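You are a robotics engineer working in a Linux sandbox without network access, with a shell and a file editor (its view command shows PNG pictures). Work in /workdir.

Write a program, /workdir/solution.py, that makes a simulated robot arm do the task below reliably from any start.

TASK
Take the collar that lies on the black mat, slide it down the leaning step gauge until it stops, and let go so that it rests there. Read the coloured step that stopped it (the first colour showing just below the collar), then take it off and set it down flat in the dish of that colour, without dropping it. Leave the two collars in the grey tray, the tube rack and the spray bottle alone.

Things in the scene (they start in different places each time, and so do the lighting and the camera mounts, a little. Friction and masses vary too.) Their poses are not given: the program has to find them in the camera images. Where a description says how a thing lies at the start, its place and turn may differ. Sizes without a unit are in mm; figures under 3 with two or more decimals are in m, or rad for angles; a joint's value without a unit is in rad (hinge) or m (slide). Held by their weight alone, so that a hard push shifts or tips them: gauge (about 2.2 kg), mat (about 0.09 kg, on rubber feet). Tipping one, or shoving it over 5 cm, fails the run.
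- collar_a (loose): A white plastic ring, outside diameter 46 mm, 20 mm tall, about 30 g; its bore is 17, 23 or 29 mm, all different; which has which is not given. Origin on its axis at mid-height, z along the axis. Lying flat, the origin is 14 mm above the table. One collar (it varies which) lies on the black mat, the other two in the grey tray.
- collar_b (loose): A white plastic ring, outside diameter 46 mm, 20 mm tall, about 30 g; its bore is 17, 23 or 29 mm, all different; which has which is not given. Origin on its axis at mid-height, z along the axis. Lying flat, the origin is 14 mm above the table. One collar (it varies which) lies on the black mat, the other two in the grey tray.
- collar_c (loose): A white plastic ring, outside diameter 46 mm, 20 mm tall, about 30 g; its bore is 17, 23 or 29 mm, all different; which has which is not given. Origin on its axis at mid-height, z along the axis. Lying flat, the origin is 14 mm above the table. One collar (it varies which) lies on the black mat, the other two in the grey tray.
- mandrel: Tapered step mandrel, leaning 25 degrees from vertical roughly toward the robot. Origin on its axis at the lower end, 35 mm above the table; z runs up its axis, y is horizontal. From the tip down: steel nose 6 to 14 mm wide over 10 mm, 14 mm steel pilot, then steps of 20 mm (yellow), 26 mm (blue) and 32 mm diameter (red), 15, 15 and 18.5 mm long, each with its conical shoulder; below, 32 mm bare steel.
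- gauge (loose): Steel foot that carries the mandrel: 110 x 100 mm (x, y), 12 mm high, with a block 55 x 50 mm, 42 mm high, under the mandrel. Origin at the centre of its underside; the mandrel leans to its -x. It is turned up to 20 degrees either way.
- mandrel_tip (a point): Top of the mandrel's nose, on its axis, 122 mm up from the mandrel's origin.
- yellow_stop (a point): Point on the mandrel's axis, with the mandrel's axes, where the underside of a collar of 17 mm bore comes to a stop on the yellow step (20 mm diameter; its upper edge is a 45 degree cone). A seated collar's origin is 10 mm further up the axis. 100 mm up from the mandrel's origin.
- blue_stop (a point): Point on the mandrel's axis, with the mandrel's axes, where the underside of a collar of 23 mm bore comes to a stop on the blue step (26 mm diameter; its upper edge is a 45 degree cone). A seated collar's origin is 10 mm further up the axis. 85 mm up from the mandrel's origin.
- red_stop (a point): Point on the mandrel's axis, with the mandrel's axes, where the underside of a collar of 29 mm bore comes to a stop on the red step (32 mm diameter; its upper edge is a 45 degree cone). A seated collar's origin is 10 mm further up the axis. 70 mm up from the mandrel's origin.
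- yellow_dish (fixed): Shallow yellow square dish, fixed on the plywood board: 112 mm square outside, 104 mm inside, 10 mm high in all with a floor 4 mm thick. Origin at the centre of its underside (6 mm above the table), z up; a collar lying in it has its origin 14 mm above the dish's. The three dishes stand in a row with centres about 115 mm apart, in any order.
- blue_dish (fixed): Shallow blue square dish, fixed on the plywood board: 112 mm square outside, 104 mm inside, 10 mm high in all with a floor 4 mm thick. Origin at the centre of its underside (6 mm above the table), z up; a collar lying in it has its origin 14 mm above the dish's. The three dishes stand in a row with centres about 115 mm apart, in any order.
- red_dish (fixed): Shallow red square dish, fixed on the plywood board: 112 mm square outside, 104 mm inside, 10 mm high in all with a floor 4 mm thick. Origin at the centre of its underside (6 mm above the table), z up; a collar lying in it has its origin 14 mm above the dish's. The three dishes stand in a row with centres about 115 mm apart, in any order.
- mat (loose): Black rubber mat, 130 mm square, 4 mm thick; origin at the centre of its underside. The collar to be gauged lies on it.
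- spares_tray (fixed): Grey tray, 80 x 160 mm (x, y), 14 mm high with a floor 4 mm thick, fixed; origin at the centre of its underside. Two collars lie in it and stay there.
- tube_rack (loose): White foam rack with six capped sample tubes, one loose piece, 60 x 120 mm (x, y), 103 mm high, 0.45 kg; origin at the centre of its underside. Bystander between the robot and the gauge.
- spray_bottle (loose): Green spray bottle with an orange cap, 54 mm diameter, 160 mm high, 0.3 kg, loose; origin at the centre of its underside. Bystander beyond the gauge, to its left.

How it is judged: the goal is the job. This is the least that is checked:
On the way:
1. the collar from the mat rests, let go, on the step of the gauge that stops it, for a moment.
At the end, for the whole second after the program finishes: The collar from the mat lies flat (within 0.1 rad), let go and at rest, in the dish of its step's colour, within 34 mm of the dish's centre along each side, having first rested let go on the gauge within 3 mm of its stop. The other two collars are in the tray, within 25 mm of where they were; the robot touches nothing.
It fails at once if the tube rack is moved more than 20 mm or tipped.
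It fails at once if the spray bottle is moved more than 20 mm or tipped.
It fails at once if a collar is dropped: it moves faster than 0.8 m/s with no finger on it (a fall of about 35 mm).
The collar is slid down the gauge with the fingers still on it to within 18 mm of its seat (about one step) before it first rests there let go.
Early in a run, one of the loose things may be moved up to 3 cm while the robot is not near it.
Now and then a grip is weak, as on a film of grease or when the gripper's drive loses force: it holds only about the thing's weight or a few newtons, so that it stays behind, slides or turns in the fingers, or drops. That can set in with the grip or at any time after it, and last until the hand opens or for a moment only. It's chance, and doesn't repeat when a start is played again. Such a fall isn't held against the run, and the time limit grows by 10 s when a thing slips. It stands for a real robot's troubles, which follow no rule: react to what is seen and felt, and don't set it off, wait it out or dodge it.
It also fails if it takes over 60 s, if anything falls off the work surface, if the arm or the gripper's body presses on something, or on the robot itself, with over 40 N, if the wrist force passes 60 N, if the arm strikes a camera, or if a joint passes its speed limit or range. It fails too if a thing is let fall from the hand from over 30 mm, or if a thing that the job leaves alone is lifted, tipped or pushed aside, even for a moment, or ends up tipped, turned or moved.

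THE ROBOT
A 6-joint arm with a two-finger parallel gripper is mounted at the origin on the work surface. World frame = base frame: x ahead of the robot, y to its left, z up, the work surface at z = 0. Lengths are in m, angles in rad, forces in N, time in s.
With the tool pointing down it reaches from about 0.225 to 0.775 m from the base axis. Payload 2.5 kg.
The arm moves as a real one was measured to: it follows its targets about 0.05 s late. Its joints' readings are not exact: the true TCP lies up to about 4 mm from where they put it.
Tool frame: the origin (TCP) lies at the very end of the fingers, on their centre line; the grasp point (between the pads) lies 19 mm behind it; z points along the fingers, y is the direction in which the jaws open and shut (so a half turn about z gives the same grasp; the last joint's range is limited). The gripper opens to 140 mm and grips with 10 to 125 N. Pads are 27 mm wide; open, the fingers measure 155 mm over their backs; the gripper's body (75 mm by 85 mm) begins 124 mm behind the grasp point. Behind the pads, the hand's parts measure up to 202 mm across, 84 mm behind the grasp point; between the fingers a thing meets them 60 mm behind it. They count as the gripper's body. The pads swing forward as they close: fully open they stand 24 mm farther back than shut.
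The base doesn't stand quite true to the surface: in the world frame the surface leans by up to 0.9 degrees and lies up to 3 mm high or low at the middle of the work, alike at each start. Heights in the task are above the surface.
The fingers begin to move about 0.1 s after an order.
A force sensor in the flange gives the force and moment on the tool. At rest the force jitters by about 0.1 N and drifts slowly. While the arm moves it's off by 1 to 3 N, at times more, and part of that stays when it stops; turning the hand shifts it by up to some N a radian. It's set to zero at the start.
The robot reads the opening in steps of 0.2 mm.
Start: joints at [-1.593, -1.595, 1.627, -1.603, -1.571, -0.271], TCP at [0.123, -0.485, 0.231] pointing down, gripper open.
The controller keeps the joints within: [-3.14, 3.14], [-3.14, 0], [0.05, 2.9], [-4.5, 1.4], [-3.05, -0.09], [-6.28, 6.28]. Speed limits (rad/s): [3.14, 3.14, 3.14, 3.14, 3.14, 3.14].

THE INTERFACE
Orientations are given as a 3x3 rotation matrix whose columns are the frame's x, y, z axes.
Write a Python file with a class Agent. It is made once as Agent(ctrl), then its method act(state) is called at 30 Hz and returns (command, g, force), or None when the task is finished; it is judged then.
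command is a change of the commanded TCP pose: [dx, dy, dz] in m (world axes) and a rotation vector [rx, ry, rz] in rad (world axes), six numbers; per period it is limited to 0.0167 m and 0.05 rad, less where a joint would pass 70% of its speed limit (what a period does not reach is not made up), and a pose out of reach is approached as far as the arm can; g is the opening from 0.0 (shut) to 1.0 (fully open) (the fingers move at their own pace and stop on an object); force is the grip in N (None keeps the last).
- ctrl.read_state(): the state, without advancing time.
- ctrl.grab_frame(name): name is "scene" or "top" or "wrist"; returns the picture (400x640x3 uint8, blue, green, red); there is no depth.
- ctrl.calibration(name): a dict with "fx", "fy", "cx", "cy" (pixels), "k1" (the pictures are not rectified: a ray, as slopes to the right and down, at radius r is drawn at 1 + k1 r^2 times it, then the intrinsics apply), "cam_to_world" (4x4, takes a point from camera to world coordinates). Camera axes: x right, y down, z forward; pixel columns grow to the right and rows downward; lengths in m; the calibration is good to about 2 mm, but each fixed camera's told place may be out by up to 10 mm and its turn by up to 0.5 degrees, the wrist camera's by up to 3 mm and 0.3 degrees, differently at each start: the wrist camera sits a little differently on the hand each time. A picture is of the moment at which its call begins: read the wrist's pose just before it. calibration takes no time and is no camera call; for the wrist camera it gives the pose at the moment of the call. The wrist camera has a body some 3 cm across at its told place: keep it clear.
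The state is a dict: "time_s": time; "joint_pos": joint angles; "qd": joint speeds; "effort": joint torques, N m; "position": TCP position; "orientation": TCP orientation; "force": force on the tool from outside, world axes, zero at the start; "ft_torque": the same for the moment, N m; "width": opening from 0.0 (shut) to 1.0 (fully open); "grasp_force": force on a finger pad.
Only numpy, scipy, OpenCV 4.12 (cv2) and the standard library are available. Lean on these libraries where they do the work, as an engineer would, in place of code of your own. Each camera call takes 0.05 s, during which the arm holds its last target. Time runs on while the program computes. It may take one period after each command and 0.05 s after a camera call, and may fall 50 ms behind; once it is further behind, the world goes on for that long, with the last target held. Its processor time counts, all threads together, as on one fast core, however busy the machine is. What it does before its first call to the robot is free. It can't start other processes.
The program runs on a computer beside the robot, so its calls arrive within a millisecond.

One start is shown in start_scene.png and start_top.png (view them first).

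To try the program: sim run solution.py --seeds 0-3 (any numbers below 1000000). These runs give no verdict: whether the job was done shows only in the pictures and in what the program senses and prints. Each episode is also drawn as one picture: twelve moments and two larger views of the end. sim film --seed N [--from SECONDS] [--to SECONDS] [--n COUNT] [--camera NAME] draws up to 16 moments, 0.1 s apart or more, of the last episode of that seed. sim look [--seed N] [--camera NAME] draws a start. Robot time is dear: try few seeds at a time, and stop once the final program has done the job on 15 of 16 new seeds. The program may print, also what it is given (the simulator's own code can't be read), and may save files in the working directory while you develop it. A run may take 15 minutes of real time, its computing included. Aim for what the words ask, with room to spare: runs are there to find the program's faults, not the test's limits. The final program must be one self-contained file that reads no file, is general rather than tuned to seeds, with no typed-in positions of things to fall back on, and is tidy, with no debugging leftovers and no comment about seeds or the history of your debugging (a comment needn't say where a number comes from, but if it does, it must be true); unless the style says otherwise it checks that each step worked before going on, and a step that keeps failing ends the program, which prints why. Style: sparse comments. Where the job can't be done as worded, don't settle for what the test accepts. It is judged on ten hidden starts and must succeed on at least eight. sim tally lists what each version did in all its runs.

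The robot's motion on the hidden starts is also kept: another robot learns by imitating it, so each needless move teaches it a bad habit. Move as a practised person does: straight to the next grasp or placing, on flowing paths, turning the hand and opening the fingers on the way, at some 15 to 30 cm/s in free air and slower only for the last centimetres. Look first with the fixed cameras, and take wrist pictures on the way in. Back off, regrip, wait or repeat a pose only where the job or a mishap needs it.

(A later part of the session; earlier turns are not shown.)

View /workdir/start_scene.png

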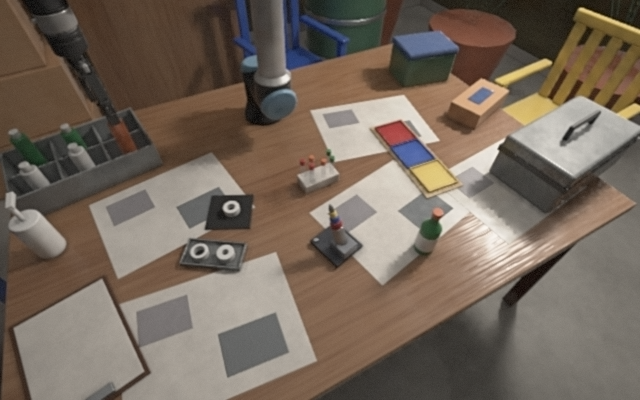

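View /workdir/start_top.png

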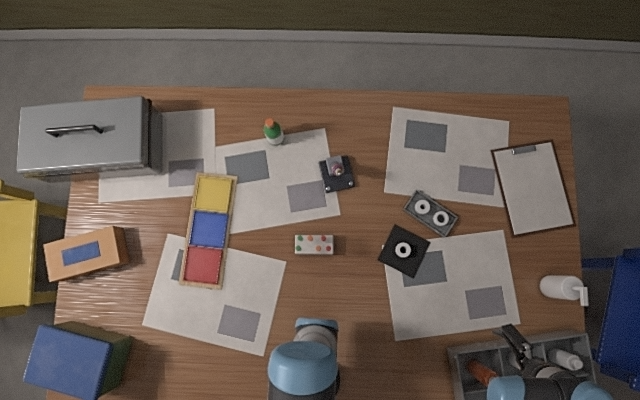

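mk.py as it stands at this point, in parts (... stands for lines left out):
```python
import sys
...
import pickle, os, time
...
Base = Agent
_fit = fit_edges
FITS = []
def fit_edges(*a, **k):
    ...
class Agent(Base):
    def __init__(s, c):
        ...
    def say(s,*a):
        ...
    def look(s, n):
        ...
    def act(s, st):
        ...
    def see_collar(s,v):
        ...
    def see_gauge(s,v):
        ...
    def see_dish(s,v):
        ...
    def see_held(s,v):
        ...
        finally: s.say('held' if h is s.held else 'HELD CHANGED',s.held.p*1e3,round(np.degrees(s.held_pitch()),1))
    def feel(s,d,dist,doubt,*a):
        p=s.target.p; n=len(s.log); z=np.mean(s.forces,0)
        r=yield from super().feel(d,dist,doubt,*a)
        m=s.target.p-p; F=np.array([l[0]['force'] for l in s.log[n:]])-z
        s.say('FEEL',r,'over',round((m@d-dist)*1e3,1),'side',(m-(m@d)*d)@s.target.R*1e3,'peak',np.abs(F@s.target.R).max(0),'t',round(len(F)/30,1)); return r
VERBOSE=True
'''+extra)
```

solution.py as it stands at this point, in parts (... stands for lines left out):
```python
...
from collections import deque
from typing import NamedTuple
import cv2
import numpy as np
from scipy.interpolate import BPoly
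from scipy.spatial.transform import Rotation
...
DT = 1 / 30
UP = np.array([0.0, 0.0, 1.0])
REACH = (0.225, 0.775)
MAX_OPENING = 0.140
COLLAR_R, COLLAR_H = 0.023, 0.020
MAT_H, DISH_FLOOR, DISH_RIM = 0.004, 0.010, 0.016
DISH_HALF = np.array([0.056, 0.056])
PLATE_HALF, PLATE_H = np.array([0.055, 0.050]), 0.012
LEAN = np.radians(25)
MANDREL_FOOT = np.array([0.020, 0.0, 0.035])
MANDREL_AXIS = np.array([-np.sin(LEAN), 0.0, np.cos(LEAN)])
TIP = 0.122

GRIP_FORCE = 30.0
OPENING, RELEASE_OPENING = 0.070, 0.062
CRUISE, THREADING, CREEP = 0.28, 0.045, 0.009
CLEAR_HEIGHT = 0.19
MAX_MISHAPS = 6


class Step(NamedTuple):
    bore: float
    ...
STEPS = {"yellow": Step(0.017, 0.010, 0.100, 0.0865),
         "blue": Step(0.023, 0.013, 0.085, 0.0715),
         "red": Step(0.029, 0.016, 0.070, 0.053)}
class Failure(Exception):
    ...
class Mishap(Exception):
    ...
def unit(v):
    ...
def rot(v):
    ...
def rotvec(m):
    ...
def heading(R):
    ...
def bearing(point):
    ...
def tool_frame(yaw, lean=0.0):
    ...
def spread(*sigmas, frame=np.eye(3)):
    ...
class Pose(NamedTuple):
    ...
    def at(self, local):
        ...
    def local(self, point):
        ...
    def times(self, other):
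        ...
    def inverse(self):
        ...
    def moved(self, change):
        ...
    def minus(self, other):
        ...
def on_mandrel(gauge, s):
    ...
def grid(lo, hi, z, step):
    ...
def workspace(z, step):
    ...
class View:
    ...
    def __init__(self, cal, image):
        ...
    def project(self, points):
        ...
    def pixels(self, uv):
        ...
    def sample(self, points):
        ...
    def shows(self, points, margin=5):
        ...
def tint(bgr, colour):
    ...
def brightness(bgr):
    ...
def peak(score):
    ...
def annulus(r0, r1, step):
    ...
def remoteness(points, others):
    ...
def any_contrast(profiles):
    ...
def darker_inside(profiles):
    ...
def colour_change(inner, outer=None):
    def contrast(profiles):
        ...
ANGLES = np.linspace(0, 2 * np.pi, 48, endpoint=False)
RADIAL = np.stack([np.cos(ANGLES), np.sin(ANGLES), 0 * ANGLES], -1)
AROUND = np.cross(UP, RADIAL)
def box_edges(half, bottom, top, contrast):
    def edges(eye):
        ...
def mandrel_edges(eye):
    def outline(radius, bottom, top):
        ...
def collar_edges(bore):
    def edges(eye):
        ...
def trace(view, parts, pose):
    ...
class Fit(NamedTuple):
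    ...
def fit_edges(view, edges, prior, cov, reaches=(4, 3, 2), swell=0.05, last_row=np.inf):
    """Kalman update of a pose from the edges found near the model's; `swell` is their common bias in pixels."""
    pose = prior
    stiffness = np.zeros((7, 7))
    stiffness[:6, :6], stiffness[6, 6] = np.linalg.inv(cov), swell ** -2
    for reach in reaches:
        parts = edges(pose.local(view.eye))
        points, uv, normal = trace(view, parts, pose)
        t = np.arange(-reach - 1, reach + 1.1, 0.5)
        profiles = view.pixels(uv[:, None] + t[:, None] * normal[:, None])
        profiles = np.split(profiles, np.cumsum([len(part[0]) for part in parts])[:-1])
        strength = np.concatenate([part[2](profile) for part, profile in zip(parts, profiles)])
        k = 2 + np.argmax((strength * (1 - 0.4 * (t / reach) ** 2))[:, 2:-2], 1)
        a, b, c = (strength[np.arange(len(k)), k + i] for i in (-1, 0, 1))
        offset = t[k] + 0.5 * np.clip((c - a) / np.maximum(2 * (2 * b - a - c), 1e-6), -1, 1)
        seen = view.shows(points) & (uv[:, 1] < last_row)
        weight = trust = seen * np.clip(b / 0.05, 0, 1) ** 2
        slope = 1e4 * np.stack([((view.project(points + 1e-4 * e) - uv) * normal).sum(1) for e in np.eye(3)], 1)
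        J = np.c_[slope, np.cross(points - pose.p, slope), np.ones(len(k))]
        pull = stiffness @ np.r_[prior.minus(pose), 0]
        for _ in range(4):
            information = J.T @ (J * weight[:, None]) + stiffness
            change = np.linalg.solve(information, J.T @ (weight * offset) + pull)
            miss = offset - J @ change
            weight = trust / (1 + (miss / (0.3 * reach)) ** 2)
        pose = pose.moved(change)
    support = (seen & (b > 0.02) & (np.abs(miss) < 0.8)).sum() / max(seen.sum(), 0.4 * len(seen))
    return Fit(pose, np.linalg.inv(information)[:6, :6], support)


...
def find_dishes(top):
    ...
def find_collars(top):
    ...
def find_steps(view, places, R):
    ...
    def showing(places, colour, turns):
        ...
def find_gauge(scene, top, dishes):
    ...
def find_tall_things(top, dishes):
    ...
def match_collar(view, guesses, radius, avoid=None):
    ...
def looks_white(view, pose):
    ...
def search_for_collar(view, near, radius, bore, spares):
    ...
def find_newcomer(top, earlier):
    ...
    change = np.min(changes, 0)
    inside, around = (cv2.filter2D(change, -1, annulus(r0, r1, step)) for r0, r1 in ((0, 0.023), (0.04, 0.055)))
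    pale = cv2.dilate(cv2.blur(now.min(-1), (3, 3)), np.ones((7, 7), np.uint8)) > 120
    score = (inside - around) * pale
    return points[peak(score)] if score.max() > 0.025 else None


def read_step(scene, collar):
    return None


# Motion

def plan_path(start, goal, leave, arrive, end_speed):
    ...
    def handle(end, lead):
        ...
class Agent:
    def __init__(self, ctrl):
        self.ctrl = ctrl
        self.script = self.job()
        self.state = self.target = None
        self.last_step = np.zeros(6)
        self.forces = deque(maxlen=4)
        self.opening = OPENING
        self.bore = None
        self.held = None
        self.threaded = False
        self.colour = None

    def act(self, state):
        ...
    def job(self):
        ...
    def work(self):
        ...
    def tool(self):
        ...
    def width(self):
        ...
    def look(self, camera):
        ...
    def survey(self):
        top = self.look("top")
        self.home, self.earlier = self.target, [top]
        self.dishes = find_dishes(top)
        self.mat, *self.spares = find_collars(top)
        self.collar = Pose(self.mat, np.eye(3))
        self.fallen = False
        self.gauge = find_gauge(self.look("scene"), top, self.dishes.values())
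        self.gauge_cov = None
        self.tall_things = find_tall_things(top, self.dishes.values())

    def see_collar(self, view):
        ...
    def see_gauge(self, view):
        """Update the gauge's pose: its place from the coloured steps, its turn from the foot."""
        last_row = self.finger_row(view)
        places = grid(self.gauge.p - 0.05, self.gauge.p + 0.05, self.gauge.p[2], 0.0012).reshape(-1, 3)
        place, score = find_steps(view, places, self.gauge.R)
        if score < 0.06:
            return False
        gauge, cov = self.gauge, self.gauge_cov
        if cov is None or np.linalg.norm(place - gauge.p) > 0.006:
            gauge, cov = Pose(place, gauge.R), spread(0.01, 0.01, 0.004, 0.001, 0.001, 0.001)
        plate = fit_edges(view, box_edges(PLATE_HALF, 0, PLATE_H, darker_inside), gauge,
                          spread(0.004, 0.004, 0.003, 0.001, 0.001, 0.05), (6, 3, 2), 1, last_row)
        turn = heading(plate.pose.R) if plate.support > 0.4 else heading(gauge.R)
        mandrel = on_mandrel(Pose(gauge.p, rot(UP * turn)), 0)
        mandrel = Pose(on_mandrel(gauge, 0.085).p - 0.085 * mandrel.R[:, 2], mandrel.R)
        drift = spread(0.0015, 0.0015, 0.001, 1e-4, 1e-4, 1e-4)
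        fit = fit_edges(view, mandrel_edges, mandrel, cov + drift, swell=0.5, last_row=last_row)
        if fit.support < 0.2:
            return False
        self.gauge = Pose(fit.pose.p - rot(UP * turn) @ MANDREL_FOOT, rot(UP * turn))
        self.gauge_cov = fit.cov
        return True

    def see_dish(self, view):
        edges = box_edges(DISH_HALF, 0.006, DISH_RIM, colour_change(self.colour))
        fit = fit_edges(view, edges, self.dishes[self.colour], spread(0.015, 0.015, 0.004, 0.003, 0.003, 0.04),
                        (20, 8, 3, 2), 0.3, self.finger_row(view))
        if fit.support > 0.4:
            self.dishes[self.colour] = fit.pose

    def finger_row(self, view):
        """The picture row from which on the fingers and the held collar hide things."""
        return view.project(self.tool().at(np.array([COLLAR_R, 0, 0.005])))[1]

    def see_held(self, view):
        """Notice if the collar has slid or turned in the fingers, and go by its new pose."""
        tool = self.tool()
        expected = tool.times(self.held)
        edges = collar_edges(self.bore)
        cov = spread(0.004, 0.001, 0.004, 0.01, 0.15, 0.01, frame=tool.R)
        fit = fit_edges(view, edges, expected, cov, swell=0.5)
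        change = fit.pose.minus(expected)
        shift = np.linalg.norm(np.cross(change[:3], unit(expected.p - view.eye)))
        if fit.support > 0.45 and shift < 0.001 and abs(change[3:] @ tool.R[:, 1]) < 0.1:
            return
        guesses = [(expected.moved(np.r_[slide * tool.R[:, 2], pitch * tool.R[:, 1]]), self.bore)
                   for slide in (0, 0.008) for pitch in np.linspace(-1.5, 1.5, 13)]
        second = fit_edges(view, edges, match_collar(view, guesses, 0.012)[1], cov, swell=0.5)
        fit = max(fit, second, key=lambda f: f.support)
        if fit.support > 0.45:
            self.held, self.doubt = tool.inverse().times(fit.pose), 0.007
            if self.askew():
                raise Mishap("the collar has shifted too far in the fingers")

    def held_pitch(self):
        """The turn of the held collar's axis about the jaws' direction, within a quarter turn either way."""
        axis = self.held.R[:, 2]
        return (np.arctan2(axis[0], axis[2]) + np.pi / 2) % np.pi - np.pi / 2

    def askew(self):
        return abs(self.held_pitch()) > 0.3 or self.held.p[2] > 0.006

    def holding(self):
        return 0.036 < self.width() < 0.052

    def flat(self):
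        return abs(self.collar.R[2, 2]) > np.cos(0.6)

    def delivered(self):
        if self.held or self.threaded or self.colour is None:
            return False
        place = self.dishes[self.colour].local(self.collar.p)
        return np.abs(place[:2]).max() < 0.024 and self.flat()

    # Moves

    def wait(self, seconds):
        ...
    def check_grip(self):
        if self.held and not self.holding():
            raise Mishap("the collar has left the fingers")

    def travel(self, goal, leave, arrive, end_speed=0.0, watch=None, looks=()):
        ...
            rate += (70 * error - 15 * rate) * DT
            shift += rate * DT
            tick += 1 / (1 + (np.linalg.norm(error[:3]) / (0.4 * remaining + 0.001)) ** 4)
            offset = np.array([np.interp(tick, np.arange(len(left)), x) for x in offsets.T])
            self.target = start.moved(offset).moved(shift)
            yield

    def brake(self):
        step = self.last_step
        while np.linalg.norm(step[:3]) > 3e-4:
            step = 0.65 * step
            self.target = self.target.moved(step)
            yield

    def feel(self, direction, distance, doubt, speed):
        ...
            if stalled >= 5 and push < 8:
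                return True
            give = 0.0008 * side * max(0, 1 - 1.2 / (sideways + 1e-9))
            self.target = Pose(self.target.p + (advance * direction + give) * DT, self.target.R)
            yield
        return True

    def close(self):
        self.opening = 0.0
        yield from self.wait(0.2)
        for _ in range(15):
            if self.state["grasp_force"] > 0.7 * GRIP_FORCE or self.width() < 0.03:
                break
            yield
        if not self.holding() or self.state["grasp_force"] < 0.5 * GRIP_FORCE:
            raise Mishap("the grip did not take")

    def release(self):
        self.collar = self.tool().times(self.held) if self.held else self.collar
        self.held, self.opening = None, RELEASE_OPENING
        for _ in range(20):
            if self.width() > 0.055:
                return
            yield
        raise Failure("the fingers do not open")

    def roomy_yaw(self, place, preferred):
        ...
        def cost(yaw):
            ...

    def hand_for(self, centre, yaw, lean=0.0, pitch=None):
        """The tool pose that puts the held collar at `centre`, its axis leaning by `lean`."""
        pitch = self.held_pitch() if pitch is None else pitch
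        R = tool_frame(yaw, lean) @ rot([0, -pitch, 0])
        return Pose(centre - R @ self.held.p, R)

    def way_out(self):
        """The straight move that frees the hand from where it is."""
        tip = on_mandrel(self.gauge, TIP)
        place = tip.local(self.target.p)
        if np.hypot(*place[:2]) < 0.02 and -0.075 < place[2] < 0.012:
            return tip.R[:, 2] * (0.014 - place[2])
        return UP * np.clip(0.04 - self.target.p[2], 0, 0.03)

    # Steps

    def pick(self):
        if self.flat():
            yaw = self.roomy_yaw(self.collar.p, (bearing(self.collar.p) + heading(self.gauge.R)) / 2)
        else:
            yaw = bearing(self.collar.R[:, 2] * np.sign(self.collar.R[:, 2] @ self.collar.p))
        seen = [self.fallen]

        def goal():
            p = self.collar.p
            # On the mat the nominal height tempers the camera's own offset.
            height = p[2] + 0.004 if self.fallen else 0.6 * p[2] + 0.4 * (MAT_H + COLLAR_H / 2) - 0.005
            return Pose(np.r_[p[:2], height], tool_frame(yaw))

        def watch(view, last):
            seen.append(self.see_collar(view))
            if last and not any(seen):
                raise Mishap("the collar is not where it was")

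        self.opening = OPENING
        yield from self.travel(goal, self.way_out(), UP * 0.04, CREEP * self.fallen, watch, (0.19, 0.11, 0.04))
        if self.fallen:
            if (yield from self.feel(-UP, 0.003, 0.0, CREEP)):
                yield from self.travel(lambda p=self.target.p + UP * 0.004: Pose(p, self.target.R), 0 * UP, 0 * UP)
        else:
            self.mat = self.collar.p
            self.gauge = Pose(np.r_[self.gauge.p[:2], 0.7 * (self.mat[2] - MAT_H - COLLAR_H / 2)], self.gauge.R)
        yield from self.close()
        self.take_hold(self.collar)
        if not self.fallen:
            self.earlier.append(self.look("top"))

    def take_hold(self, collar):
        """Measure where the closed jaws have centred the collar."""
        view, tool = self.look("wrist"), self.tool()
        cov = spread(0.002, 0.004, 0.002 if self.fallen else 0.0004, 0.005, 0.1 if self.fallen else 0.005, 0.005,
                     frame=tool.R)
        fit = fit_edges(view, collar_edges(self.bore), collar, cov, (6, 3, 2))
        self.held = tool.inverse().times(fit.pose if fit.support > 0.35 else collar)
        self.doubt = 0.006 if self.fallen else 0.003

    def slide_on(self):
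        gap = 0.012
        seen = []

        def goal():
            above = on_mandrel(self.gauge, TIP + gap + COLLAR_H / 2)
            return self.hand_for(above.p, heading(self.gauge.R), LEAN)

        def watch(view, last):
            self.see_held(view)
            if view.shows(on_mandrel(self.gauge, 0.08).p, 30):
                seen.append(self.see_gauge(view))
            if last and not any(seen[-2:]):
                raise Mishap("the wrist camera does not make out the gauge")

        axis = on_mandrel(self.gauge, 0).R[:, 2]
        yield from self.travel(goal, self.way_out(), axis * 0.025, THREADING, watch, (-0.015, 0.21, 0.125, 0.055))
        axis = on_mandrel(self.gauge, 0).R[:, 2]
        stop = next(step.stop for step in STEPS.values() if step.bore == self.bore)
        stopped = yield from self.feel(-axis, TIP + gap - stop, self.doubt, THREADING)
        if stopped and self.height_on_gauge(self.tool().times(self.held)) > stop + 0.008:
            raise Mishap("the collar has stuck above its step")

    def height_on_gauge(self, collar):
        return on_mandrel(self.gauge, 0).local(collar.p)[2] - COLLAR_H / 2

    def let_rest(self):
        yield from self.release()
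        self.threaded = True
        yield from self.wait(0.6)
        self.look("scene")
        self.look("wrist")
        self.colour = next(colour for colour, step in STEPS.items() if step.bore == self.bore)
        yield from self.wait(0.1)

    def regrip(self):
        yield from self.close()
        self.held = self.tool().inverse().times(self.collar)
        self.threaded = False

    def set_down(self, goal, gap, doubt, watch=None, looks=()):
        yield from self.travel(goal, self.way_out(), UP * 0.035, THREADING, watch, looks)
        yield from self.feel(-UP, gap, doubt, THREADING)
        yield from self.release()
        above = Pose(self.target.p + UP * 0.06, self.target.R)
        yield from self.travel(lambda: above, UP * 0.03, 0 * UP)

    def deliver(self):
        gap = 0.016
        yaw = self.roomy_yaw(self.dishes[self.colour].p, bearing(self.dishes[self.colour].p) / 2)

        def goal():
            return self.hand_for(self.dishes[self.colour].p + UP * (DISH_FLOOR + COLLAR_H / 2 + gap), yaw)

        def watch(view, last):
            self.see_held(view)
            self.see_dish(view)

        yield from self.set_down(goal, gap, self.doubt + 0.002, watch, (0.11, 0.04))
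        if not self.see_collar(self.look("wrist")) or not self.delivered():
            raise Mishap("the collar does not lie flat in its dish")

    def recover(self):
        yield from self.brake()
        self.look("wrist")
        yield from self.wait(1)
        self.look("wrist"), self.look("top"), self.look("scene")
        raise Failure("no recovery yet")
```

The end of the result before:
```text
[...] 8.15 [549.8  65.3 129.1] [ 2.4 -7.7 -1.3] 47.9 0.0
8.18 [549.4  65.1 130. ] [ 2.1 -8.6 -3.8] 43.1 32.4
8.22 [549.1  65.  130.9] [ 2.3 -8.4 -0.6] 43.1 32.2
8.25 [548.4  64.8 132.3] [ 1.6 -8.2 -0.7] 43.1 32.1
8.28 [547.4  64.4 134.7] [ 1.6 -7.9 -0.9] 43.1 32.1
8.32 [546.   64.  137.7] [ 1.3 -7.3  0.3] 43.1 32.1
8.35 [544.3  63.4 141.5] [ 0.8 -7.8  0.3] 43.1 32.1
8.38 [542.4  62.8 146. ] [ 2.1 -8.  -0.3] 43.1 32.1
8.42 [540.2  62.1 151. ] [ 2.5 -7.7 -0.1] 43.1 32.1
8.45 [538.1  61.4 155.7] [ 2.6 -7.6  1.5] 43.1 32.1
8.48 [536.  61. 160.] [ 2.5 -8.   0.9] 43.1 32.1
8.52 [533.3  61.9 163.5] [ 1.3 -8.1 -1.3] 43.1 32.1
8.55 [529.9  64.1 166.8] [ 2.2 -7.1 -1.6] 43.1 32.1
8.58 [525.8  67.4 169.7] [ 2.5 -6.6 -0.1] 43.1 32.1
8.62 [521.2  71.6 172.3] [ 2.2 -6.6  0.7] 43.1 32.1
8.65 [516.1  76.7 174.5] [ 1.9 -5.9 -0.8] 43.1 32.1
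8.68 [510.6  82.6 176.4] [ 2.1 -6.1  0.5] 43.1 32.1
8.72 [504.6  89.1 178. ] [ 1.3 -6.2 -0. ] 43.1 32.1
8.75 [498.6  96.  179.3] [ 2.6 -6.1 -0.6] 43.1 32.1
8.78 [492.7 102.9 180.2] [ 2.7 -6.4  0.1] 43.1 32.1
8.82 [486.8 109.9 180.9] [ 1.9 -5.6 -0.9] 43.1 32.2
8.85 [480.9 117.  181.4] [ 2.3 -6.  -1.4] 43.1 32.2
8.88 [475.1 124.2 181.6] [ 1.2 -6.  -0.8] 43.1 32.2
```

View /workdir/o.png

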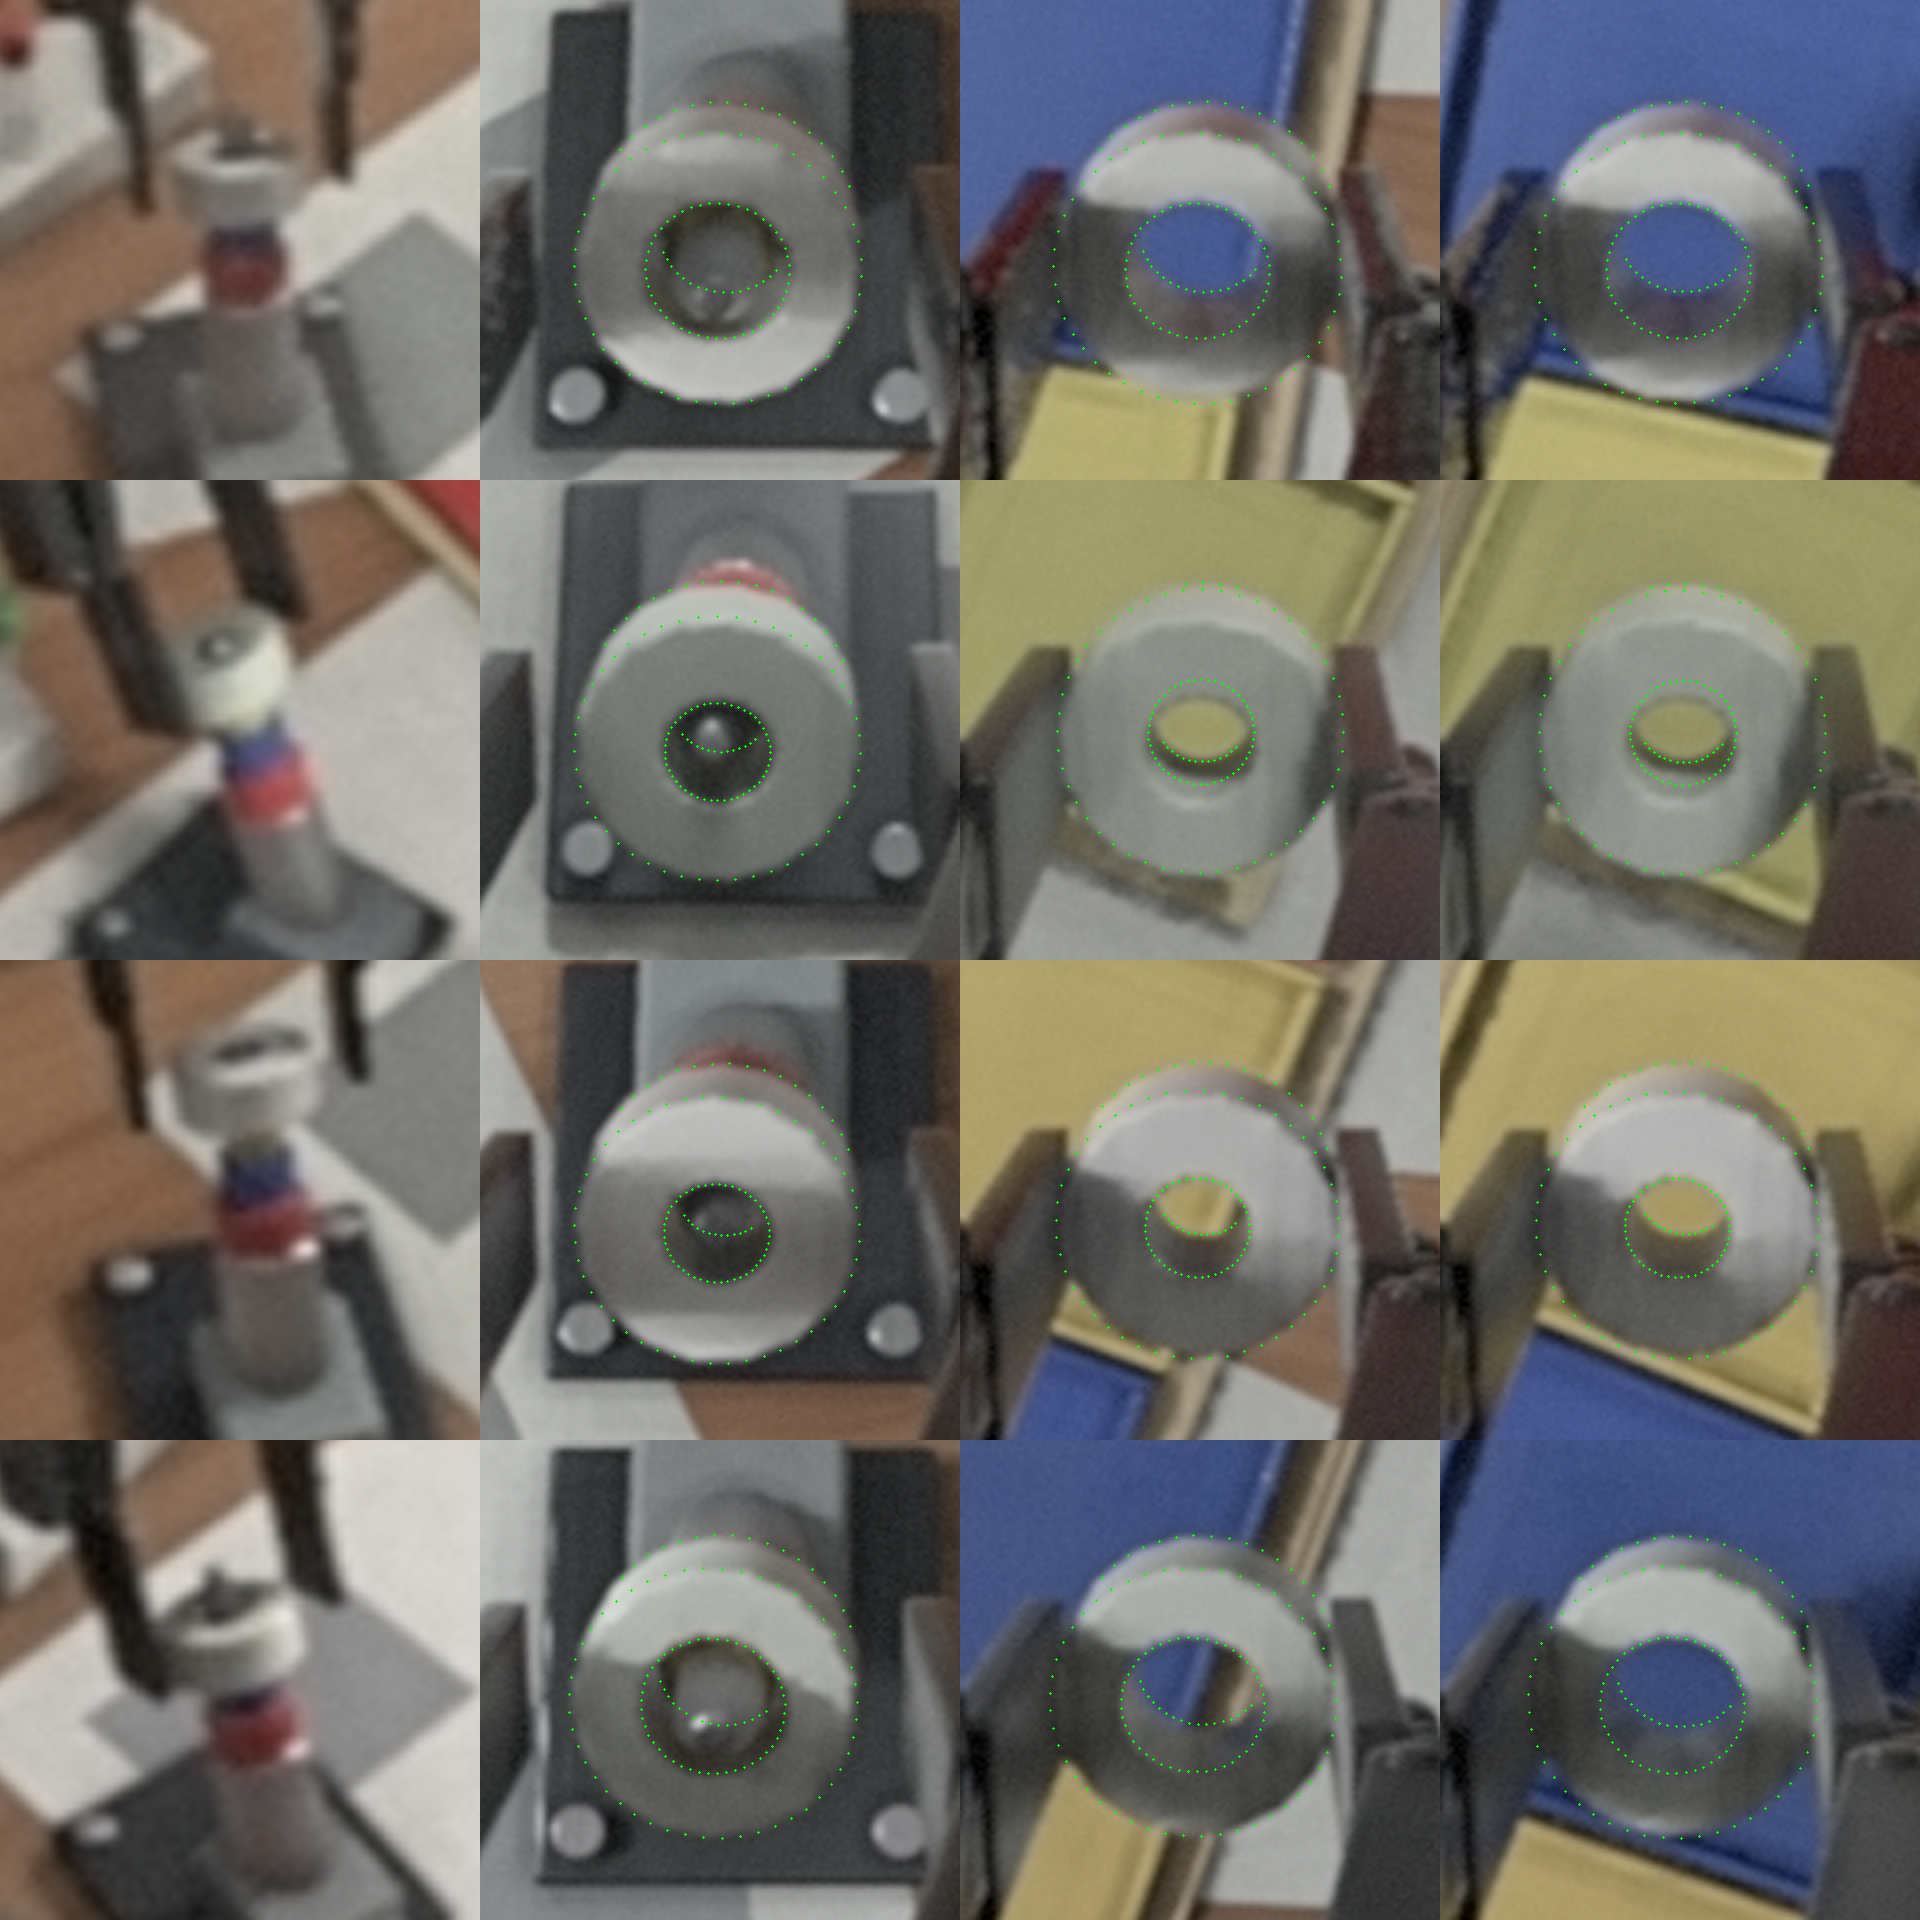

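```bash
cd /workdir; cat > ed.py <<'E'
import re
def sub(a,b,n=1):
    s=open('solution.py').read(); assert s.count(a)>=1,a; open('solution.py','w').write(s.replace(a,b,n))
def between(a,z,b):
    s=open('solution.py').read(); i=s.index(a); j=s.index(z,i) if z else len(s); open('solution.py','w').write(s[:i]+b+s[j:])
E
cat > e1.py <<'E'
from ed import *
sub("0.28, 0.045, 0.009","0.28, 0.05, 0.012")
sub("weight = trust = seen * np.clip(b / 0.05, 0, 1) ** 2","weight = trust = 0.3 * seen * np.clip(b / 0.05, 0, 1) ** 2")
between("def read_step(","# Motion",'''def read_step(scene, bare, gauge):
    """The first colour showing below the collar, or None. `bare` is an earlier picture of the empty mandrel."""
    places = grid(gauge.p - 0.04, gauge.p + 0.04, gauge.p[2], 0.001).reshape(-1, 3)
    gauge = Pose(find_steps(bare, places, gauge.R)[0], gauge.R)
    reading = None
    for colour, step in reversed(STEPS.items()):
        frame = on_mandrel(gauge, step.lower_end)
        facing = unit(frame.local(scene.eye) * (1, 1, 0))
        band = np.array([[step.radius * facing @ rot(UP * turn) + UP * up for turn in (-0.5, 0, 0.5)]
                         for up in (0.002, 0.004, 0.006)])
        if tint(scene.sample(frame.at(band)).mean(1), colour).max() < 0.07:
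            break
        reading = colour
    return reading


''')
sub('''        self.held = None
        self.threaded''','''        self.held = self.grip_width = None
        self.fallen = False
        self.level = 0.0
        self.threaded''')
sub('''        self.fallen = False
        self.gauge = find_gauge(self.look("scene"), top, self.dishes.values())''','''        self.bare_gauge = self.look("scene")
        self.gauge = find_gauge(self.bare_gauge, top, self.dishes.values())''')
sub("spread(0.01, 0.01, 0.004, 0.001, 0.001, 0.001)","spread(0.01, 0.01, 0.001, 0.001, 0.001, 0.001)")
sub("drift = spread(0.0015, 0.0015, 0.001,","drift = spread(0.002, 0.002, 0.0002,")
sub('''        fit = fit_edges(view, edges, self.dishes[self.colour], spread(0.015, 0.015, 0.004, 0.003, 0.003, 0.04),
                        (20, 8, 3, 2), 0.3, self.finger_row(view))''','''        fit = fit_edges(view, edges, self.dishes[self.colour], spread(0.015, 0.015, 1e-4, 0.001, 0.001, 0.04),
                        (20, 8, 3, 2), 1, self.finger_row(view))''')
between("    def see_held(","    def held_pitch",'''    def see_held(self, view):
        """Notice if the collar has slid or turned in the fingers, and go by its new pose."""
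        tool = self.tool()
        expected = tool.times(self.held)
        edges = collar_edges(self.bore)
        same = fit_edges(view, edges, expected, spread(0.002, 0.002, 0.001, 0.01, 0.03, 0.01, frame=tool.R), (3, 2), 0.5)
        shift = np.linalg.norm(np.cross(same.pose.p - expected.p, unit(expected.p - view.eye)))
        if same.support > 0.5 and shift < 0.001:
            return
        guesses = [(expected.moved(np.r_[slide * tool.R[:, 2], pitch * tool.R[:, 1]]), self.bore)
                   for slide in (-0.02, -0.01, 0, 0.008) for pitch in np.linspace(-1.5, 1.5, 13)]
        cov = spread(0.004, 0.001, 0.004, 0.01, 0.12, 0.01, frame=tool.R)
        fit = max((fit_edges(view, edges, start, cov, swell=0.5)
                   for start in (same.pose, match_collar(view, guesses, 0.012)[1])), key=lambda f: f.support)
        if fit.support > max(0.5, same.support + (0.12 if shift < 0.001 else -0.05)):
            self.held, self.doubt = tool.inverse().times(fit.pose), 0.007
            if self.askew():
                raise Mishap("the collar has shifted too far in the fingers")

    def see_on_gauge(self, view, highest):
        """Look for the collar on the mandrel, between its seat and the height `highest`."""
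        heights = np.arange(self.seat(), highest + 0.001, 0.004) + COLLAR_H / 2
        sag = np.r_[-0.0012 * self.gauge.R[:, 0], -0.05 * self.gauge.R[:, 1]]
        score, pose, _ = match_collar(view, [(on_mandrel(self.gauge, s).moved(sag), self.bore) for s in heights], 0.002)
        fit = fit_edges(view, collar_edges(self.bore), pose,
                        spread(0.002, 0.002, 0.0015, 0.03, 0.03, 0.01, frame=pose.R), swell=0.5)
        if score < 0.3 or fit.support < 0.45 or not looks_white(view, fit.pose):
            return False
        self.collar = fit.pose
        return True

    def seat(self):
        return next(step.stop for step in STEPS.values() if step.bore == self.bore)

    def height_on_gauge(self, collar):
        return on_mandrel(self.gauge, 0).local(collar.p)[2] - COLLAR_H / 2

''')
between("    def askew(","    def flat(",'''    def askew(self):
        square = abs(self.held_pitch()) < 0.3 and 0.040 < self.grip_width < 0.049
        return not (square and -0.013 < self.held.p[2] < 0.006 and abs(self.held.p[0]) < 0.01)

''')
sub('''        if self.held and not self.holding():
            raise Mishap("the collar has left the fingers")''','''        if self.held and abs(self.width() - self.grip_width) > 0.004:
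            raise Mishap("the collar has slipped from the grip")''')
between("    def close(","    def release(",'''    def close(self, cameras=()):
        """Grip the collar; meanwhile take pictures with `cameras`."""
        self.opening = 0.0
        yield
        views = [self.look(camera) for camera in cameras]
        for _ in range(20):
            yield
            if self.state["grasp_force"] > 0.7 * GRIP_FORCE or self.width() < 0.03:
                break
        self.grip_width = self.width()
        if not 0.036 < self.grip_width < 0.052 or self.state["grasp_force"] < 0.5 * GRIP_FORCE:
            raise Mishap("the grip did not take")
        return views

''')
between("        if self.fallen:\n            if (yield","    def take_hold",'''        if self.fallen:
            if (yield from self.feel(-UP, 0.003, 0.0, CREEP)):
                yield from self.step_aside(UP * 0.004)
            yield from self.close()
        else:
            self.set_level(self.collar.p[2] - MAT_H - COLLAR_H / 2)
            self.mat = self.collar.p
            top, self.bare_gauge = yield from self.close(("top", "scene"))
            self.earlier.append(top)
        self.take_hold(self.collar)

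    def set_level(self, level):
        """Put gauge and dishes on the work surface as the wrist camera finds it."""
        self.level = level
        self.gauge = Pose(np.r_[self.gauge.p[:2], level], self.gauge.R)
        self.dishes = {colour: Pose(np.r_[dish.p[:2], level], dish.R) for colour, dish in self.dishes.items()}

''')
sub("    def brake(self):",'''    def step_aside(self, move):
        goal = Pose(self.target.p + move, self.target.R)
        yield from self.travel(lambda: goal, move, np.zeros(3))

    def brake(self):''')
sub('''    def way_out(self):
        """The straight move that frees the hand from where it is."""
        tip = on_mandrel(self.gauge, TIP)
        place = tip.local(self.target.p)
        if np.hypot(*place[:2]) < 0.02 and -0.075 < place[2] < 0.012:
            return tip.R[:, 2] * (0.014 - place[2])
''','''    def over_mandrel(self, within):
        place = on_mandrel(self.gauge, TIP).local(self.target.p)
        return np.hypot(*place[:2]) < 0.025 and -0.075 < place[2] < within

    def way_out(self, gap=0.016):
        """The straight move that frees the hand from where it is."""
        if self.over_mandrel(gap):
            tip = on_mandrel(self.gauge, TIP)
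            return tip.R[:, 2] * (gap - tip.local(self.target.p)[2])
''')
between("    def slide_on(",None,'''    def slide_on(self):
        gap = 0.012

        def goal():
            above = on_mandrel(self.gauge, TIP + gap + COLLAR_H / 2)
            return self.hand_for(above.p, heading(self.gauge.R), LEAN)

        def watch(view, last):
            self.see_held(view)
            if view.shows(on_mandrel(self.gauge, 0.08).p, 30):
                self.see_gauge(view)
            if last and self.gauge_cov is None:
                raise Mishap("the wrist camera does not make out the gauge")

        if self.over_mandrel(0.05):
            yield from self.step_aside(self.way_out(0.07))
        lead_in = on_mandrel(self.gauge, 0).R[:, 2] * 0.025
        yield from self.travel(goal, self.way_out(), lead_in, THREADING, watch, (-0.015, 0.21, 0.125, 0.055))
        down = -on_mandrel(self.gauge, 0).R[:, 2]
        if not (yield from self.feel(down, TIP + gap - self.seat(), self.doubt, THREADING)):
            self.see_held(self.look("wrist"))
        if self.height_on_gauge(self.tool().times(self.held)) > self.seat() + self.doubt + 0.003:
            self.gauge_cov = None
            raise Mishap("the collar has stuck above its step")

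    def let_rest(self):
        yield from self.release()
        self.threaded = True
        yield from self.wait(0.55)
        resting = self.see_on_gauge(self.look("wrist"), self.seat() + 0.008)
        if not resting or self.height_on_gauge(self.collar) > self.seat() + 0.005:
            raise Mishap("the collar is not resting on its step")
        height = self.height_on_gauge(self.collar)
        stopped_by = min(STEPS, key=lambda colour: abs(STEPS[colour].stop - height))
        for _ in range(2):
            self.colour = read_step(self.look("scene"), self.bare_gauge, self.gauge)
            if self.colour == stopped_by:
                print(f"The step showing below the collar is {self.colour}.")
                break
        else:
            print(f"The step's colour is unclear; the collar rests at the height of the {stopped_by} step.")
            self.colour = stopped_by
        yield from self.wait(0.1)

    def regrip(self):
        frame = on_mandrel(self.gauge, 0)
        grasp = Pose(self.collar.p - 0.004 * frame.R[:, 2], tool_frame(heading(self.gauge.R), LEAN))
        if np.linalg.norm(grasp.p - self.target.p) > 0.006:
            lead_in = frame.R[:, 2] * np.clip((self.target.p - grasp.p) @ frame.R[:, 2], 0, 0.04)
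            yield from self.travel(lambda: grasp, np.zeros(3), lead_in)
        yield from self.close()
        self.threaded = False
        self.take_hold(self.collar)

    def set_down(self, goal, gap, watch=None, looks=()):
        yield from self.travel(goal, self.way_out(), UP * 0.035, THREADING, watch, looks)
        if not (yield from self.feel(-UP, gap, self.doubt + 0.001, THREADING)):
            yield from self.feel(-UP, 0.0, 0.004, CREEP)
        yield from self.release()
        yield from self.step_aside(UP * 0.06)

    def deliver(self):
        gap = 0.016
        yaw = self.roomy_yaw(self.dishes[self.colour].p, bearing(self.dishes[self.colour].p) / 2)

        def goal():
            return self.hand_for(self.dishes[self.colour].p + UP * (DISH_FLOOR + COLLAR_H / 2 + gap), yaw)

        def watch(view, last):
            self.see_held(view)
            self.see_dish(view)

        yield from self.set_down(goal, gap, watch, (0.11, 0.04))
        self.fallen = True
        if not self.see_collar(self.look("wrist")) or not self.delivered():
            raise Mishap("the collar does not lie flat in its dish")

    def lay_on_mat(self):
        """Put down a badly held collar, tilting the hand far enough for it to settle flat."""
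        gap = 0.02
        pitch = self.held_pitch()
        pitch -= np.pi * (pitch > 1.4)
        undone = np.clip(pitch, -0.75, 0.5)
        rest = abs(pitch - undone)
        height = self.level + MAT_H + COLLAR_R * np.sin(rest) + COLLAR_H / 2 * np.cos(rest)
        goal = self.hand_for(np.r_[self.mat[:2], height + gap], bearing(self.mat), pitch=undone)
        lowest = goal.p[2] - 0.0135 * np.sin(abs(undone)) - self.level - MAT_H
        goal = Pose(goal.p + UP * max(0, gap - lowest), goal.R)
        self.doubt = 0.007
        yield from self.set_down(lambda: goal, gap)
        yield from self.locate()

    def recover(self):
        yield from self.brake()
        yield from self.wait(0.15)
        if self.held and self.width() > 0.012:
            self.grip_width = self.width()
            if not self.over_mandrel(0.05):
                yield from self.step_aside(UP * 0.02)
            return
        if self.held:
            self.collar = self.tool().times(self.held)
        self.held, self.opening = None, OPENING
        yield from self.wait(0.5)
        yield from self.locate()

    def locate(self):
        """Find the collar: on the gauge, below the hand or, with the arm drawn back, from above."""
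        view = self.look("wrist")
        self.threaded = self.gauge_cov is not None and self.see_on_gauge(view, TIP - 0.008)
        if self.threaded:
            return
        if self.bore is None:
            yield from self.travel(lambda: self.home, self.way_out(), np.zeros(3))
            self.survey()
            return
        pose = (search_for_collar(view, self.collar.p, 0.0, self.bore, self.spares)
                or search_for_collar(view, self.collar.p, 0.12, self.bore, self.spares))
        if pose is None:
            yield from self.travel(lambda: self.home, self.way_out(), np.zeros(3))
            place = find_newcomer(self.look("top"), self.earlier)
            if place is None:
                raise Failure("the collar is nowhere to be seen")
            above = Pose(np.r_[place[:2], CLEAR_HEIGHT] - 0.03 * unit(place * (1, 1, 0)), tool_frame(bearing(place)))
            yield from self.travel(lambda: above, np.zeros(3), np.zeros(3))
            pose = search_for_collar(self.look("wrist"), place, 0.06, self.bore, self.spares)
        if pose is None or not REACH[0] < np.hypot(*pose.p[:2]) < REACH[1]:
            raise Failure("the fallen collar is not found within reach")
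        self.collar, self.fallen = pose, True
''')
E
python3 e1.py; python3 - <<'E'
s=open('/workdir/mk.py').read()
s=s.replace("VERBOSE=True","""    def see_on_gauge(s,v,h):
        r=super().see_on_gauge(v,h); s.say('ongauge',r,round((s.height_on_gauge(s.collar)-s.seat())*1e3,1),on_mandrel(s.gauge,0).local(s.collar.p)*1e3); return r
    def take_hold(s,c):
        super().take_hold(c); s.say('hold',s.held.p*1e3,round(np.degrees(s.held_pitch()),1))
    def locate(s):
        yield from super().locate(); s.say('located',s.threaded,s.collar.p*1e3,s.collar.R[:,2])
VERBOSE=True""")
open('/workdir/mk.py','w').write(s)
E
python3 mk.py; sim run dev.py --seeds 4-9
```

```text
seed 4: ran (13.35 s)
  peaks (forces smoothed over 0.04 s; joint_speed as a share of its limit): {'wrist_N': 6.28, 'joint_speed': 0.2}
  printed:
    The step's colour is unclear; the collar rests at the height of the blue step.
    The collar lies in the blue dish.
    L/r14997501.pkl cpu [ 24.3  27.6  30.4 110.9]
    1.73 collar True [ 489.6 -185.2    9.5] 0.023 [0.88]
    2.12 collar True [ 489.6 -184.3    7.3] 0.023 [0.88]
    2.47 collar True [ 489.5 -184.1    7.7] 0.023 [0.88]
    3.15 hold [-0.1 -0.3 -2.2] -0.1 [0.77]
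    3.43 held [-0.1 -0.3 -2.2] -0.1 [0.86]
    4.08 held [-0.1 -0.3 -2.2] -0.1 [0.72]
    4.08 gauge True [671.2  -3.2 119.3] -16.8 [0.7, 0.32]
    4.50 held [-0.1 -0.3 -2.2] -0.1 [0.76]
    4.50 gauge True [671.7  -3.3 119.3] -16.8 [0.61, 0.32]
    4.82 held [-0.1 -0.3 -2.2] -0.1 [0.77]
    4.82 gauge True [672.2  -4.3 119.4] -16.6 [0.65, 0.5]
    6.73 FEEL True over 0.2 side [-0.   0.1 -0. ] peak [1.4 2.1 7.5] t 1.5 []
    7.43 ongauge True 0.5 [-1.2  0.2 95.5] [0.75]
    7.88 hold [-1.1 -0.5 -2.7] 2.9 [0.57]
    9.67 held [-1.1 -0.5 -2.7] 2.9 [0.71]
    9.67 dish [383.2 263.2  -6.3] [0.92]
    10.05 held [-1.1 -0.5 -2.7] 2.9 [0.71]
    10.05 dish [383.7 263.4  -6.3] [0.91]
    11.17 FEEL True over -0.9 side [0. 0. 0.] peak [ 0.9  0.9 10.4] t 0.8 []
    12.00 collar True [382.8 263.1  14.5] 0.023 [0.89]
seed 5: ran (13.48 s)
  peaks (forces smoothed over 0.04 s; joint_speed as a share of its limit): {'wrist_N': 11.27, 'joint_speed': 0.25}
  printed:
    The step's colour is unclear; the collar rests at the height of the red step.
    The collar lies in the red dish.
    L/r14995042.pkl cpu [ 26.   27.   29.4 112.8]
    1.47 collar True [ 471.7 -311.6   11.6] 0.029 [0.8]
    1.82 collar True [ 472.2 -310.2   10.6] 0.029 [0.73]
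    2.17 collar True [ 472.  -309.5   10. ] 0.029 [0.86]
    2.85 hold [-0.2  0.7 -3.1] -0.0 [0.77]
    3.13 held [-0.2  0.7 -3.1] -0.0 [0.78]
    4.55 held [-0.2  0.7 -3.1] -0.0 [0.66]
    4.55 gauge True [613.9 148.1 121.5] -10.0 [0.38, 0.45]
    4.93 held [-0.2  0.7 -3.1] -0.0 [0.61]
    4.93 gauge True [613.8 147.3 121.6] -10.0 [0.31, 0.55]
    5.25 held [-0.2  0.7 -3.1] -0.0 [0.71]
    5.25 gauge True [614.7 147.5 121.6] -9.8 [0.57, 0.62]
    7.30 FEEL True over -3.0 side [-0.2  0.1 -0. ] peak [ 4.   1.7 14.6] t 1.6 []
    8.00 ongauge True 1.6 [-2.3  0.3 81.6] [0.73]
    8.45 hold [-2.2  0.7 -1.5] 2.8 [0.63]
    9.87 held [-2.2  0.7 -1.5] 2.8 [0.8]
    9.87 dish [441.3 347.2  -4. ] [0.98]
    10.25 held [-2.2  0.7 -1.5] 2.8 [0.89]
    10.25 dish [440.8 347.4  -4. ] [0.9]
    11.30 FEEL True over -2.1 side [-0.  0.  0.] peak [ 2.3  0.9 12.5] t 0.7 []
    12.13 collar True [441.5 347.5  18.5] 0.029 [0.98]
seed 6: ran (12.95 s)
  peaks (forces smoothed over 0.04 s; joint_speed as a share of its limit): {'wrist_N': 13.47, 'joint_speed': 0.21}
  printed:
    The step's colour is unclear; the collar rests at the height of the blue step.
    The collar lies in the blue dish.
    L/r15001257.pkl cpu [ 24.1  27.5  33.6 121.7]
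    1.40 collar True [ 427.8 -283.4   13.9] 0.023 [0.85]
    1.75 collar True [ 428.1 -283.2   13.6] 0.023 [0.83]
    2.10 collar True [ 428.  -282.8   13.2] 0.023 [0.92]
    2.78 hold [-0.   0.4 -4.4] -0.0 [0.83]
    3.07 held [-0.   0.4 -4.4] -0.0 [0.79]
    3.72 held [-0.   0.4 -4.4] -0.0 [0.69]
    3.72 gauge True [567.8 -73.4 124.7] -5.9 [0.47, 0.31]
    4.10 held [-0.   0.4 -4.4] -0.0 [0.71]
    4.10 gauge True [567.6 -74.1 124.8] -5.2 [0.75, 0.34]
    4.45 held [-0.   0.4 -4.4] -0.0 [0.76]
    4.45 gauge True [567.  -75.  124.9] -5.1 [0.7, 0.52]
    6.57 FEEL True over 2.0 side [-0.1 -0.1 -0. ] peak [2.3 1.7 8.4] t 1.7 []
    7.27 ongauge True 0.1 [-0.3  0.2 95.1] [0.82]
    7.72 hold [-0.2  0.6 -6.5] 2.3 [0.67]
    9.53 held [-0.2  0.6 -6.5] 2.3 [0.68]
    9.53 dish [347.1 241.2  -0.8] [0.95]
    9.92 held [-0.2  0.6 -6.5] 2.3 [0.69]
    9.92 dish [347.7 241.6  -0.8] [0.93]
    10.77 FEEL True over -4.8 side [-0.1 -0.   0. ] peak [ 4.4  1.1 19.2] t 0.5 []
    11.60 collar True [347.5 241.5  22.9] 0.023 [0.89]
seed 7: ran (12.45 s)
  peaks (forces smoothed over 0.04 s; joint_speed as a share of its limit): {'wrist_N': 7.32, 'joint_speed': 0.28}
  printed:
    The step's colour is unclear; the collar rests at the height of the yellow step.
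    The collar lies in the yellow dish.
    L/r14992806.pkl cpu [ 23.   30.   32.4 106.3]
    1.53 collar True [ 412.6 -196.1   14.1] 0.017 [0.9]
    1.88 collar True [ 413.2 -195.6   14. ] 0.017 [0.79]
    2.23 collar True [ 413.4 -195.2   13.7] 0.017 [0.97]
    2.92 hold [ 0.1 -1.  -4.6] -0.1 [0.84]
    3.20 held [ 0.1 -1.  -4.6] -0.1 [0.85]
    4.08 held [ 0.1 -1.  -4.6] -0.1 [0.65]
    4.08 gauge True [650.9   3.8 125.3] -11.3 [0.67, 0.41]
    4.47 held [ 0.1 -1.  -4.6] -0.1 [0.59]
    4.47 gauge True [651.1   4.4 125.2] -11.2 [0.73, 0.33]
    4.78 held [ 0.1 -1.  -4.6] -0.1 [0.66]
    4.78 gauge True [650.8   3.8 125.3] -10.7 [0.7, 0.47]
    6.47 FEEL True over 0.8 side [ 0.  -0.1 -0. ] peak [1.  2.4 4.5] t 1.2 []
    7.17 ongauge True -0.4 [ -0.7   0.7 109.6] [0.84]
    7.62 hold [-0.7 -1.1 -4.8] 3.1 [0.63]
    8.83 held [-0.7 -1.1 -4.8] 3.1 [0.68]
    8.83 dish [555.9 220.4  -0.3] [0.84]
    9.22 held [-0.7 -1.1 -4.8] 3.1 [0.67]
    9.22 dish [555.7 221.   -0.3] [0.88]
    10.27 FEEL True over -1.7 side [-0.  0.  0.] peak [1.9 1.1 9.4] t 0.7 []
    11.10 collar True [554.5 220.6  16.9] 0.017 [0.88]
seed 8: ran (13.07 s)
  peaks (forces smoothed over 0.04 s; joint_speed as a share of its limit): {'wrist_N': 10.27, 'joint_speed': 0.22}
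  printed:
    The step showing below the collar is red.
    The collar lies in the red dish.
    L/r15010800.pkl cpu [ 18.9  21.2  28.8 103.9]
    1.30 collar True [ 400.5 -284.7   11.2] 0.029 [0.79]
    1.65 collar True [ 400.1 -284.5    9.9] 0.029 [0.77]
    2.00 collar True [ 399.4 -284.2    9.7] 0.029 [0.85]
    2.68 hold [-0.5 -1.3 -3.1] -0.0 [0.83]
    2.97 held [-0.5 -1.3 -3.1] -0.0 [0.78]
    4.05 held [-0.5 -1.3 -3.1] -0.0 [0.75]
    4.05 gauge True [586.   78.8 121.4] 11.3 [0.62, 0.39]
    4.43 held [-0.5 -1.3 -3.1] -0.0 [0.8]
    4.43 gauge True [586.1  78.2 121.4] 11.0 [0.72, 0.29]
    4.78 held [-0.5 -1.3 -3.1] -0.0 [0.74]
    4.78 gauge True [585.4  77.3 121.5] 11.0 [0.72, 0.55]
    6.97 FEEL True over -0.5 side [-0.  -0.1 -0. ] peak [1.8 1.8 8.9] t 1.7 []
    7.67 ongauge True 0.9 [-2.1  0.  80.9] [0.67]
    8.07 hold [-2.6 -1.1 -3.5] 3.4 [0.62]
    9.58 held [-2.6 -1.1 -3.5] 3.4 [0.76]
    9.58 dish [402.6 289.6  -4.3] [1.0]
    9.97 held [-2.6 -1.1 -3.5] 3.4 [0.85]
    9.97 dish [402.5 289.7  -4.3] [0.88]
    10.88 FEEL True over -3.7 side [-0.1  0.   0. ] peak [ 5.   1.1 13.8] t 0.6 []
    11.72 collar True [402.6 289.4  18.6] 0.029 [0.89]
seed 9: ran (12.98 s)
  peaks (forces smoothed over 0.04 s; joint_speed as a share of its limit): {'wrist_N': 12.27, 'joint_speed': 0.18}
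  printed:
    The step's colour is unclear; the collar rests at the height of the yellow step.
    The collar lies in the yellow dish.
    L/r15012895.pkl cpu [ 22.5  25.9  27.5 100.8]
    1.77 collar True [ 553.8 -298.3   10.9] 0.017 [0.84]
    2.12 collar True [ 553.4 -297.8    8.8] 0.017 [0.87]
    2.47 collar True [ 551.8 -297.6    7.8] 0.017 [0.91]
    3.15 hold [-0.8  1.  -2.2] -0.1 [0.82]
    3.43 held [-0.8  1.  -2.2] -0.1 [0.87]
    4.28 held [-0.8  1.  -2.2] -0.1 [0.67]
    4.28 gauge True [687.2  -4.9 119.4] 10.0 [0.4, 0.26]
    4.70 held [-0.8  1.  -2.2] -0.1 [0.61]
    4.70 gauge False [687.2  -4.9 119.4] 10.0 []
    5.02 held [-0.8  1.  -2.2] -0.1 [0.57]
    5.02 gauge True [687.6  -6.9 119.6] 10.1 [0.8, 0.5]
    6.50 FEEL True over -1.8 side [-0.1  0.1 -0. ] peak [3.  1.5 5.6] t 1.0 []
    7.20 ongauge True 1.2 [ -2.9  -0.7 111.2] [0.73]
    7.65 hold [-3.4  0.9 -1.4] 2.8 [0.66]
    9.60 held [-3.4  0.9 -1.4] 2.8 [0.81]
    9.60 dish [381.5 339.7  -6.2] [0.6]
    9.98 held [-3.4  0.9 -1.4] 2.8 [0.87]
    9.98 dish [382.8 335.   -6.2] [0.71]
    10.80 FEEL True over -5.3 side [-0.  0.  0.] peak [ 3.4  1.  17.3] t 0.5 []
    11.63 collar True [382.9 336.1  17.4] 0.017 [0.88]
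seed 4 drawn, picture: /workdir/pics/film_25_4.png
seed 5 drawn, picture: /workdir/pics/film_25_5.png
seed 6 drawn, picture: /workdir/pics/film_25_6.png
seed 7 drawn, picture: /workdir/pics/film_25_7.png
seed 8 drawn, picture: /workdir/pics/film_25_8.png
seed 9 drawn, picture: /workdir/pics/film_25_9.png
6 run
```

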